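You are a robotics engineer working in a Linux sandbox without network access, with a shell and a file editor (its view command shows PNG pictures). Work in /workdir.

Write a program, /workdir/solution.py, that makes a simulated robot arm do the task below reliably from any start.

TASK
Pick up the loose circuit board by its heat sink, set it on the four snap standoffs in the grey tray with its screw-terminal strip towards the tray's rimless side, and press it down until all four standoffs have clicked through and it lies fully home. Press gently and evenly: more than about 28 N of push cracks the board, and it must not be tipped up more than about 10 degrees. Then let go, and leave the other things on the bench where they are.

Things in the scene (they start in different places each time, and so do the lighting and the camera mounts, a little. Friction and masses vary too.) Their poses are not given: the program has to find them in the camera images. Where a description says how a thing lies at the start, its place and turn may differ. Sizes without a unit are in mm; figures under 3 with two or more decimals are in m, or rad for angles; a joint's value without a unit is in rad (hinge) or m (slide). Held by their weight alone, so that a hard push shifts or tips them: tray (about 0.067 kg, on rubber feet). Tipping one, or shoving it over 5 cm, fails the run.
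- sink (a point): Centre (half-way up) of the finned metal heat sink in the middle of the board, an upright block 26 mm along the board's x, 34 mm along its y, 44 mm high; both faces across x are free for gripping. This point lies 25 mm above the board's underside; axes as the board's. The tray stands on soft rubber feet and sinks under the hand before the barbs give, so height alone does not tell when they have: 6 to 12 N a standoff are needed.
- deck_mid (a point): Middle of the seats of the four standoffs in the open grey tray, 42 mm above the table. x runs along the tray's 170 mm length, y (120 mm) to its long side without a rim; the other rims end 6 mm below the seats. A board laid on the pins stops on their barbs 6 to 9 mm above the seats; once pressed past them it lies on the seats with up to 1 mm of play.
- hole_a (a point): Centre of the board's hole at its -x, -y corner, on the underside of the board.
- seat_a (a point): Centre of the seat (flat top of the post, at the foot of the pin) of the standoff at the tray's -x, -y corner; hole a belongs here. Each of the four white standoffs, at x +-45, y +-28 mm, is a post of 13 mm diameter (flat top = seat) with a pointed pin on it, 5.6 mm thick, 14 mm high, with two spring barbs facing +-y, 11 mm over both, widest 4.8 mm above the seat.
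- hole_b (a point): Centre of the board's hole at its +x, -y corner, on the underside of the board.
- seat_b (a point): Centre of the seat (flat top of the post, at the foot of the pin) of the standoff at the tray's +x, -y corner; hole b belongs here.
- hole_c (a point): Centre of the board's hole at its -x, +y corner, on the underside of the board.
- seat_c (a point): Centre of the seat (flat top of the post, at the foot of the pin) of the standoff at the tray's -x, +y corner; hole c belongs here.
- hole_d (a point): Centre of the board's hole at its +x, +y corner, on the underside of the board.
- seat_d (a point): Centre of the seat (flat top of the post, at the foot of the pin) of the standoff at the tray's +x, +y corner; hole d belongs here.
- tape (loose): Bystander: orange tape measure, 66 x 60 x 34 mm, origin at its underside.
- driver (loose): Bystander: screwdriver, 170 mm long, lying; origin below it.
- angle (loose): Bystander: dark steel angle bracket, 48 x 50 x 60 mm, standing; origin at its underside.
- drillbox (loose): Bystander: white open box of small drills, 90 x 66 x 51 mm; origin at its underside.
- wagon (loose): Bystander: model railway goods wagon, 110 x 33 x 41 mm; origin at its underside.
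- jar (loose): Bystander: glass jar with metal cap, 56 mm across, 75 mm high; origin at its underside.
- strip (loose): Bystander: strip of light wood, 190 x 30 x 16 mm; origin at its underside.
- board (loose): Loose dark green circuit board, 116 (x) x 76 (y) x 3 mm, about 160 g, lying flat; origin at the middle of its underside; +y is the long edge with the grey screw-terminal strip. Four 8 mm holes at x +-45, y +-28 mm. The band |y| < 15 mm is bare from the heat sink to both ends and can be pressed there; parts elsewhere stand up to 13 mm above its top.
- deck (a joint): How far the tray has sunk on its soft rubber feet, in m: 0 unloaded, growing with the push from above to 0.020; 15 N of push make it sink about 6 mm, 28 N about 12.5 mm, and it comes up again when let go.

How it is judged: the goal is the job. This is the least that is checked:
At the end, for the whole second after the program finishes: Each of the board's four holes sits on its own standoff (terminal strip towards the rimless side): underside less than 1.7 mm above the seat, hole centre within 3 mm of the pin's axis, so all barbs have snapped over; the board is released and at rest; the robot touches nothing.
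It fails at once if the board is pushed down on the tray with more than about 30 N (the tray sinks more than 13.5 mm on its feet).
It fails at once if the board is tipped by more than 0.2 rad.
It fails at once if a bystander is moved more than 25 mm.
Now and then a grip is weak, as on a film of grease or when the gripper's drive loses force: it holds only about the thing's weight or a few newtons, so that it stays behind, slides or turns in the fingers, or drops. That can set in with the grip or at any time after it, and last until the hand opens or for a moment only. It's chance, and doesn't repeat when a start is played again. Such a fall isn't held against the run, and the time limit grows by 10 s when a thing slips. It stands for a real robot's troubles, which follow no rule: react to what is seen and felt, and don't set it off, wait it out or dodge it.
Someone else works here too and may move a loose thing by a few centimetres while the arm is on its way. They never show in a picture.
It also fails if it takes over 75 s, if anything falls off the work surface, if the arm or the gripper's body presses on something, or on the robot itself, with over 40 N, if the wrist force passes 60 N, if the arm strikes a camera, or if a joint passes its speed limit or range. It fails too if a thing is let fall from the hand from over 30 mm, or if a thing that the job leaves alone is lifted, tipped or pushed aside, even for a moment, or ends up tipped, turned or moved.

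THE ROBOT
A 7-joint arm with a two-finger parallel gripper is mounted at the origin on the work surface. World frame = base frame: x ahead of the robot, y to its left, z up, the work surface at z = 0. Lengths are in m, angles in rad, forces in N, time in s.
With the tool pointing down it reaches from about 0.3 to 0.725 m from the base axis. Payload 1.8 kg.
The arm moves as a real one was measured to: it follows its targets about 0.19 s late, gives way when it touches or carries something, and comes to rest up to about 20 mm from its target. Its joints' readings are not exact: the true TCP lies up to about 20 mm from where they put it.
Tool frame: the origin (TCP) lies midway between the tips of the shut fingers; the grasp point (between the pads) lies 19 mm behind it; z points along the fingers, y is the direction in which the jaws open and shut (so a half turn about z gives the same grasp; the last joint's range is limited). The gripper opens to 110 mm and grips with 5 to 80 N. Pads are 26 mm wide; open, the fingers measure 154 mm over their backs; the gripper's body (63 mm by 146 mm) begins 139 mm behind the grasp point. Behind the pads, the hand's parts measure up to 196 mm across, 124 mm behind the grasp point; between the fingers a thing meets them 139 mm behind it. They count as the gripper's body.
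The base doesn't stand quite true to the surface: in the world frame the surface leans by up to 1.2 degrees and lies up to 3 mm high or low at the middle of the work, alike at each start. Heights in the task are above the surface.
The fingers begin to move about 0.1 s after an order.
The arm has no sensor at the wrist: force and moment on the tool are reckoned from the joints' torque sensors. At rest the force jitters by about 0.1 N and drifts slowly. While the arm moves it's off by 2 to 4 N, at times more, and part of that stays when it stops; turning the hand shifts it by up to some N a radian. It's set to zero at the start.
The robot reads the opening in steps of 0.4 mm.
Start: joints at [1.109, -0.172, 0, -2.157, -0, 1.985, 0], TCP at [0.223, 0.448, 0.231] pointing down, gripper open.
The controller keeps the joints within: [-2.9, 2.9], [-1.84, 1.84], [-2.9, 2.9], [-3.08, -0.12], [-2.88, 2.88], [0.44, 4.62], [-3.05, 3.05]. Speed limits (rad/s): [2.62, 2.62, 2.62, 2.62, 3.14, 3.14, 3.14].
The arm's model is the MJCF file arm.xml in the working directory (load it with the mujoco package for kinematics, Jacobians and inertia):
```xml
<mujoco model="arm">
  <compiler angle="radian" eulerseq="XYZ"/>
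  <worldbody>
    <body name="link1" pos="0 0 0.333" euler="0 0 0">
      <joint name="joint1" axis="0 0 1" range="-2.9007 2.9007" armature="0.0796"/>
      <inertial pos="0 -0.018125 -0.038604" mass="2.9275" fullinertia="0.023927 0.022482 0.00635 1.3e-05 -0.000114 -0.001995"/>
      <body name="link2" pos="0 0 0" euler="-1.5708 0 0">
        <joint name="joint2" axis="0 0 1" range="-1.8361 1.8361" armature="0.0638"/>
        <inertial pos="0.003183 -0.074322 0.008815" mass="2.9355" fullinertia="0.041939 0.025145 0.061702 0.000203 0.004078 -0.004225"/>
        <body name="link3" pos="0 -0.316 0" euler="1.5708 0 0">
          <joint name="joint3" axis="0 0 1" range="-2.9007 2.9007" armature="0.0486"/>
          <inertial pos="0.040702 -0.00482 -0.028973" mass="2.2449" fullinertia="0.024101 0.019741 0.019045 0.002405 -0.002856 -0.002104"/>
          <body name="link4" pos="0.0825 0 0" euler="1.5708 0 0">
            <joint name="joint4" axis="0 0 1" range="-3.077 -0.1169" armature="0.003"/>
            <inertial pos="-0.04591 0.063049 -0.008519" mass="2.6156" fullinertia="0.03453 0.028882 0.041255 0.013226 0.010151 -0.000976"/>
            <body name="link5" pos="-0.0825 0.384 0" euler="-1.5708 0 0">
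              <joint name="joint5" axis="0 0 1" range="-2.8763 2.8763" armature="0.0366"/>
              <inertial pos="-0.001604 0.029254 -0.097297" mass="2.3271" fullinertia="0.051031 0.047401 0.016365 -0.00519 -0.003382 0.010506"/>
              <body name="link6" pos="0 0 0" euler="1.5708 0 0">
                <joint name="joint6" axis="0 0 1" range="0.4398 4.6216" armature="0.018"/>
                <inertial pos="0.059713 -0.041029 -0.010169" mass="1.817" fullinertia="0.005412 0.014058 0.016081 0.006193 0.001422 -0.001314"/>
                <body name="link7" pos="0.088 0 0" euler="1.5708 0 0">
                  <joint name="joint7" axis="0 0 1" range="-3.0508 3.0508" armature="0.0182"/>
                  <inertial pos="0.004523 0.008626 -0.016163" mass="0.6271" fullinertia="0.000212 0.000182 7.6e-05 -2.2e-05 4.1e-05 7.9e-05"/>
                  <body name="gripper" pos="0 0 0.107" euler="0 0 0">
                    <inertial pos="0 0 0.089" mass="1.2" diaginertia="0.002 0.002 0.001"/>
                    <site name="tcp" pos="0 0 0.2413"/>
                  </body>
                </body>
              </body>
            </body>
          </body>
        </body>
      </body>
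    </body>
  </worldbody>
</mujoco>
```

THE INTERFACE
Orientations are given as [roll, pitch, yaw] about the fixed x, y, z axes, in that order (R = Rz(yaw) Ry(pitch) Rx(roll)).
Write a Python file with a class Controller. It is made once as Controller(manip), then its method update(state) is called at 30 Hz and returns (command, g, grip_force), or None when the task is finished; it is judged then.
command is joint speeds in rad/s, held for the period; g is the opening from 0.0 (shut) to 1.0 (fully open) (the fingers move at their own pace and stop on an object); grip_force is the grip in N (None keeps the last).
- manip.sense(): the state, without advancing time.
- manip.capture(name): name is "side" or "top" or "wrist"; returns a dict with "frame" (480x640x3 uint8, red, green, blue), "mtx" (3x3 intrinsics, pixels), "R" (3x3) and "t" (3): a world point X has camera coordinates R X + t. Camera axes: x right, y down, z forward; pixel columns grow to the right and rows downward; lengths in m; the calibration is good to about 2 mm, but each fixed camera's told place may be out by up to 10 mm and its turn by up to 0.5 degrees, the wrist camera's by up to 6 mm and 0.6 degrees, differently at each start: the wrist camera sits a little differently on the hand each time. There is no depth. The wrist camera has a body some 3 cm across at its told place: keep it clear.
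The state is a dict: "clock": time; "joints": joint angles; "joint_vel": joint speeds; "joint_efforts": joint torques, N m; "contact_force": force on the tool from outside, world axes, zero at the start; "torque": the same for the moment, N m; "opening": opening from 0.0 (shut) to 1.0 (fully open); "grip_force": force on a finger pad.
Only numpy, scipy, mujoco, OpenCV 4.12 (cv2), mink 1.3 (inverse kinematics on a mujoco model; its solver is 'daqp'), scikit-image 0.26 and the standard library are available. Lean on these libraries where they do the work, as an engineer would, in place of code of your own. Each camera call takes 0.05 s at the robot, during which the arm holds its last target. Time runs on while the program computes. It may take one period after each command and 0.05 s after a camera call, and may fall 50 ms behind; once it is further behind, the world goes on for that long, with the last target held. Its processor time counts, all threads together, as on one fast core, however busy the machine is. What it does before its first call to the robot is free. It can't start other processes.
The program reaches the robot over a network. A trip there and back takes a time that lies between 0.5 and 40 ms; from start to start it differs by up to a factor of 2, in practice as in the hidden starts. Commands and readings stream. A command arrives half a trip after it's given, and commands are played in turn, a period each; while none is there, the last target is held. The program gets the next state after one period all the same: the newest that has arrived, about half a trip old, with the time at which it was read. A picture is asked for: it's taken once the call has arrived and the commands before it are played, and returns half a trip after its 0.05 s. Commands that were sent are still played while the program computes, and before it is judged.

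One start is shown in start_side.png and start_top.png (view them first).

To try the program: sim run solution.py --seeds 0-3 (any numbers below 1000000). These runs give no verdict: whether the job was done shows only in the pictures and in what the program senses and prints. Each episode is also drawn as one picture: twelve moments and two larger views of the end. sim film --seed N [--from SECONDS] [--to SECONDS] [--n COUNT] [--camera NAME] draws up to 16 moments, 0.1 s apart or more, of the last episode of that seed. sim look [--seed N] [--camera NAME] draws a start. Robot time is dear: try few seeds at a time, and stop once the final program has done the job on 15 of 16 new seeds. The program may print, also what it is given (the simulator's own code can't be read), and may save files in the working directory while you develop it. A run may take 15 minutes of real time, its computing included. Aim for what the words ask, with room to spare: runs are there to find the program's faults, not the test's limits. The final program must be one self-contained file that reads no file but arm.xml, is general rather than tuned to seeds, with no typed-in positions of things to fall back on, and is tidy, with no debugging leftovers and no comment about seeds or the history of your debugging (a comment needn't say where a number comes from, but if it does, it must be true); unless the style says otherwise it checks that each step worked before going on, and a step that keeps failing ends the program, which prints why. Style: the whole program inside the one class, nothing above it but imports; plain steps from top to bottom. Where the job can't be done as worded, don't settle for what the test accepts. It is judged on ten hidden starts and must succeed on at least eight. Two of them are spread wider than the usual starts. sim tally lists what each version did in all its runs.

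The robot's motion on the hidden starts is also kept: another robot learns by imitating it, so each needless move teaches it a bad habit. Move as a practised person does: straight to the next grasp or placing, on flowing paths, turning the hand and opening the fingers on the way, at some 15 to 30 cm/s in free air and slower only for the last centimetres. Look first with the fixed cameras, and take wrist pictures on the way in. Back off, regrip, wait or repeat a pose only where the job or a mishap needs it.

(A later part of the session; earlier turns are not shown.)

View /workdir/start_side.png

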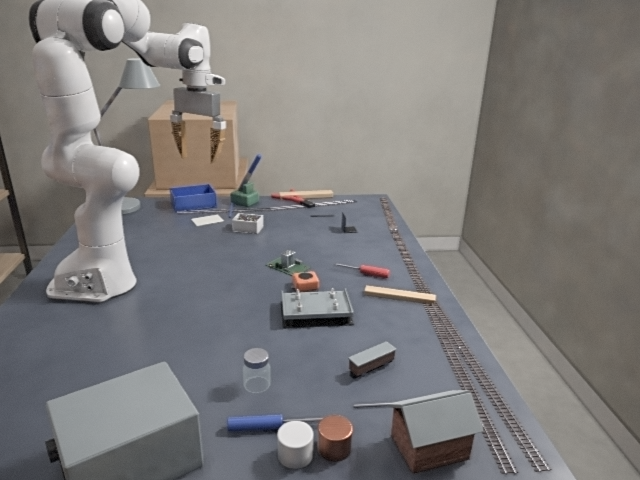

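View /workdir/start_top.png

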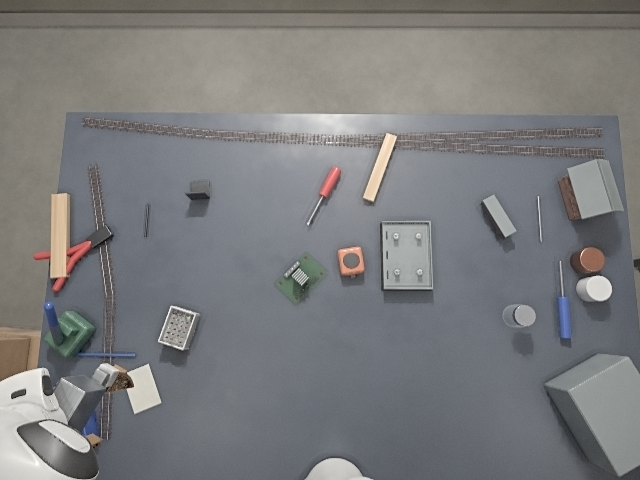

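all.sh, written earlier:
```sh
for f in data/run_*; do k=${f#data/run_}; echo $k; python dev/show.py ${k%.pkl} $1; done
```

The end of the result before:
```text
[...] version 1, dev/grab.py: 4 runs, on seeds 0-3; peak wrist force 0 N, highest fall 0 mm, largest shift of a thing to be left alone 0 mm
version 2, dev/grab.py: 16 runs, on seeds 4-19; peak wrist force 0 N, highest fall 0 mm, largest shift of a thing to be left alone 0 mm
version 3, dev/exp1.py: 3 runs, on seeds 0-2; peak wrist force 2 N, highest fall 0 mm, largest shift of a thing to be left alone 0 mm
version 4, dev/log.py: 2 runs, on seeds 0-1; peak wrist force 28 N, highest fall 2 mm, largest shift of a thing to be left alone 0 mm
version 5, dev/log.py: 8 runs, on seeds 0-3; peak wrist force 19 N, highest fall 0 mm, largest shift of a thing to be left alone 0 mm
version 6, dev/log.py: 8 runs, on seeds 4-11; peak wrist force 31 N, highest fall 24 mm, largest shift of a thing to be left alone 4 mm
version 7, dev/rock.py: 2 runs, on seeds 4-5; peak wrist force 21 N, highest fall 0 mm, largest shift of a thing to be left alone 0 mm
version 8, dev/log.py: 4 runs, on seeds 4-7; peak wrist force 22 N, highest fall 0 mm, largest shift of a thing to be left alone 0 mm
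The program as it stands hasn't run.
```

```bash
cd /workdir && export OMP_NUM_THREADS=1; sh dev/all.sh b
```

```text
-103_207.pkl
8.92 True [7.7 7.4 7.5 7.9] z 50.0 F -0.6 push 0.0 [-1.1 -0.5 11.2 -2.1] misfit 0.6
9.23 True [7.2 6.6 6.9 7.4] z 49.9 F 2.9 push 5.3 [-1.1 -0.5 11.3  1.1] misfit 0.7
9.55 True [7.4 5.3 5.7 7.8] z 47.4 F 10.9 push 10.0 [-1.1 -0.4 11.2 20.7] misfit 0.9
9.87 True [ 9.7  3.7  4.  10.1] z 44.5 F 14.6 push 11.4 [-1.1 -0.3 11.2 65.1] misfit 1.0
10.15 True [ 7.3 -0.4 -0.3  7.4] z 43.4 F 16.0 push 12.0 [-1.1 -0.3 11.1 87.9] misfit 0.7
10.47 True [ 7.5 -0.5 -0.4  7.6] z 43.7 F 14.1 push 13.4 [-1.1 -0.3 11.2 90.9] misfit 0.8
10.75 True [ 6.5 -0.1 -0.3  6.4] z 43.2 F 16.8 push 12.4 [-1.1 -0.4 11.1 71.7] misfit 0.8
11.07 True [ 0.9 -0.3 -0.5  0.7] z 44.3 F 14.2 push 12.6 [-1.1 -0.3 10.9 19.1] misfit 0.7
11.38 True [-0.   0.9  1.   0. ] z 43.9 F 16.6 push 12.5 [ -1.1  -0.6  11.  -18.5] misfit 0.4
12.13 True [-0.3 -0.3  0.2  0.2] z 50.3 F 0.9 push 0.0 [ -1.1  -0.6  11.  -30.8] misfit 0.3
-94_111.pkl
8.03 True [7.8 7.9 8.  7.8] z 43.5 F 2.1 push 0.0 [ 1.5  0.6 10.6  4. ] misfit 0.5
8.35 True [7.7 7.6 7.7 7.7] z 43.5 F 4.1 push 5.3 [ 1.5  0.7 10.5  5.5] misfit 0.5
8.63 True [8.2 6.8 7.  8.4] z 40.9 F 9.9 push 9.3 [ 1.5  0.7 10.5 21. ] misfit 0.5
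8.95 True [6.7 0.9 1.  6.8] z 38.7 F 12.6 push 11.6 [ 1.4  0.7 10.4 73.8] misfit 0.9
9.23 True [9.  0.9 0.9 9. ] z 37.1 F 17.5 push 11.6 [  1.3   0.8  10.4 101.4] misfit 1.5
9.55 True [9.6 0.9 0.8 9.5] z 37.1 F 17.8 push 10.2 [  1.3   0.8  10.4 108. ] misfit 1.6
9.87 True [9.7 0.9 0.9 9.7] z 37.6 F 16.5 push 10.8 [  1.3   0.8  10.4 108.9] misfit 1.6
10.16 True [10.3  0.9  0.9 10.3] z 37.2 F 15.4 push 14.4 [  1.3   0.8  10.4 116.5] misfit 1.7
10.47 True [10.8  0.9  0.7 10.7] z 34.5 F 20.5 push 17.5 [  1.3   0.8  10.3 124.4] misfit 1.8
10.76 True [11.3  0.5  0.3 11.2] z 33.3 F 22.7 push 18.9 [  1.3   0.9  10.3 134.4] misfit 2.0
11.07 True [11.6  0.6  0.4 11.4] z 32.6 F 25.0 push 18.3 [  1.3   0.9  10.3 137.6] misfit 2.0
11.36 True [9.  0.7 0.6 8.9] z 33.1 F 23.3 push 18.7 [  1.2   0.8  10.3 107.5] misfit 1.6
11.68 True [5.1 1.5 1.1 4.8] z 33.2 F 24.4 push 18.9 [ 1.3  0.7 10.2 48.7] misfit 0.8
11.99 True [ 0.1  1.2  1.  -0.2] z 34.0 F 22.6 push 20.0 [ 1.2  0.7 10.2 -5. ] misfit 0.9
12.84 True [-0.2 -0.2  0.3  0.2] z 44.0 F 2.2 push 0.0 [ 1.2  0.7 10.2 -3. ] misfit 1.2
102_-100.pkl
7.88 True [8.  7.1 7.4 8.3] z 43.2 F -0.1 push 0.0 [-1.9 -0.  11.6  9.6] misfit 0.7
8.20 True [7.4 6.9 7.3 7.8] z 43.0 F 3.1 push 5.3 [-1.9 -0.  11.6  6.2] misfit 0.7
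8.48 True [8.2 6.2 6.5 8.5] z 40.4 F 9.5 push 9.3 [-1.9  0.  11.5 25.4] misfit 0.8
8.80 True [10.3  4.9  5.2 10.5] z 37.1 F 14.8 push 11.8 [-1.9  0.1 11.4 66.3] misfit 0.8
9.12 True [8.2 0.  0.4 8.6] z 36.6 F 15.6 push 11.8 [ -1.9   0.1  11.5 102.1] misfit 1.5
9.40 True [ 8.5 -0.1  0.4  9. ] z 37.1 F 16.0 push 11.6 [ -1.8   0.1  11.6 105.9] misfit 1.5
9.72 True [6.7 0.1 0.6 7.2] z 36.9 F 16.0 push 11.0 [-1.8  0.1 11.6 83.5] misfit 1.6
10.00 True [3.9 0.9 1.4 4.5] z 37.0 F 16.1 push 11.5 [-1.8 -0.1 11.5 38.6] misfit 0.8
10.32 True [-1.   0.7  1.1 -0.6] z 37.4 F 16.1 push 12.0 [ -1.8  -0.1  11.5 -14.3] misfit 0.8
11.07 True [-0.6 -0.5  0.3  0.2] z 43.6 F 1.1 push 0.0 [ -1.8  -0.1  11.5 -18.6] misfit 1.0
259_-211.pkl
7.95 True [7.4 7.2 7.5 7.7] z 41.3 F 1.2 push 0.0 [ 0.   0.1 11.3 -1.4] misfit 0.6
8.23 True [7.3 7.1 7.4 7.5] z 41.2 F 2.9 push 4.7 [ 0.   0.1 11.3 -0.5] misfit 0.5
8.55 True [7.7 6.7 6.7 7.8] z 38.7 F 8.9 push 9.3 [-0.   0.2 11.3  8.6] misfit 0.6
8.87 True [10.3  5.1  5.  10.2] z 35.8 F 15.1 push 11.5 [-0.   0.2 11.3 54.7] misfit 1.0
9.15 True [ 7.9 -0.1  0.1  8.1] z 34.5 F 15.7 push 13.2 [ 0.1  0.3 11.1 90.6] misfit 1.0
9.47 True [ 8.3 -0.3  0.   8.6] z 34.8 F 15.2 push 12.9 [ 0.1  0.3 11.2 95.6] misfit 1.1
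9.76 True [6.7 0.  0.3 7. ] z 34.8 F 16.4 push 12.3 [ 0.1  0.2 11.2 73.5] misfit 0.9
10.07 True [ 1.9 -0.3 -0.2  2. ] z 36.2 F 15.8 push 12.7 [ 0.   0.3 11.1 25.9] misfit 1.3
10.36 True [-0.   0.2  0.3  0.1] z 35.6 F 15.7 push 12.0 [  0.1   0.1  11.  -11.4] misfit 1.3
11.11 True [-0.5 -0.4  0.3  0.2] z 41.6 F 0.7 push 0.0 [  0.1   0.1  11.  -21.7] misfit 1.4
```

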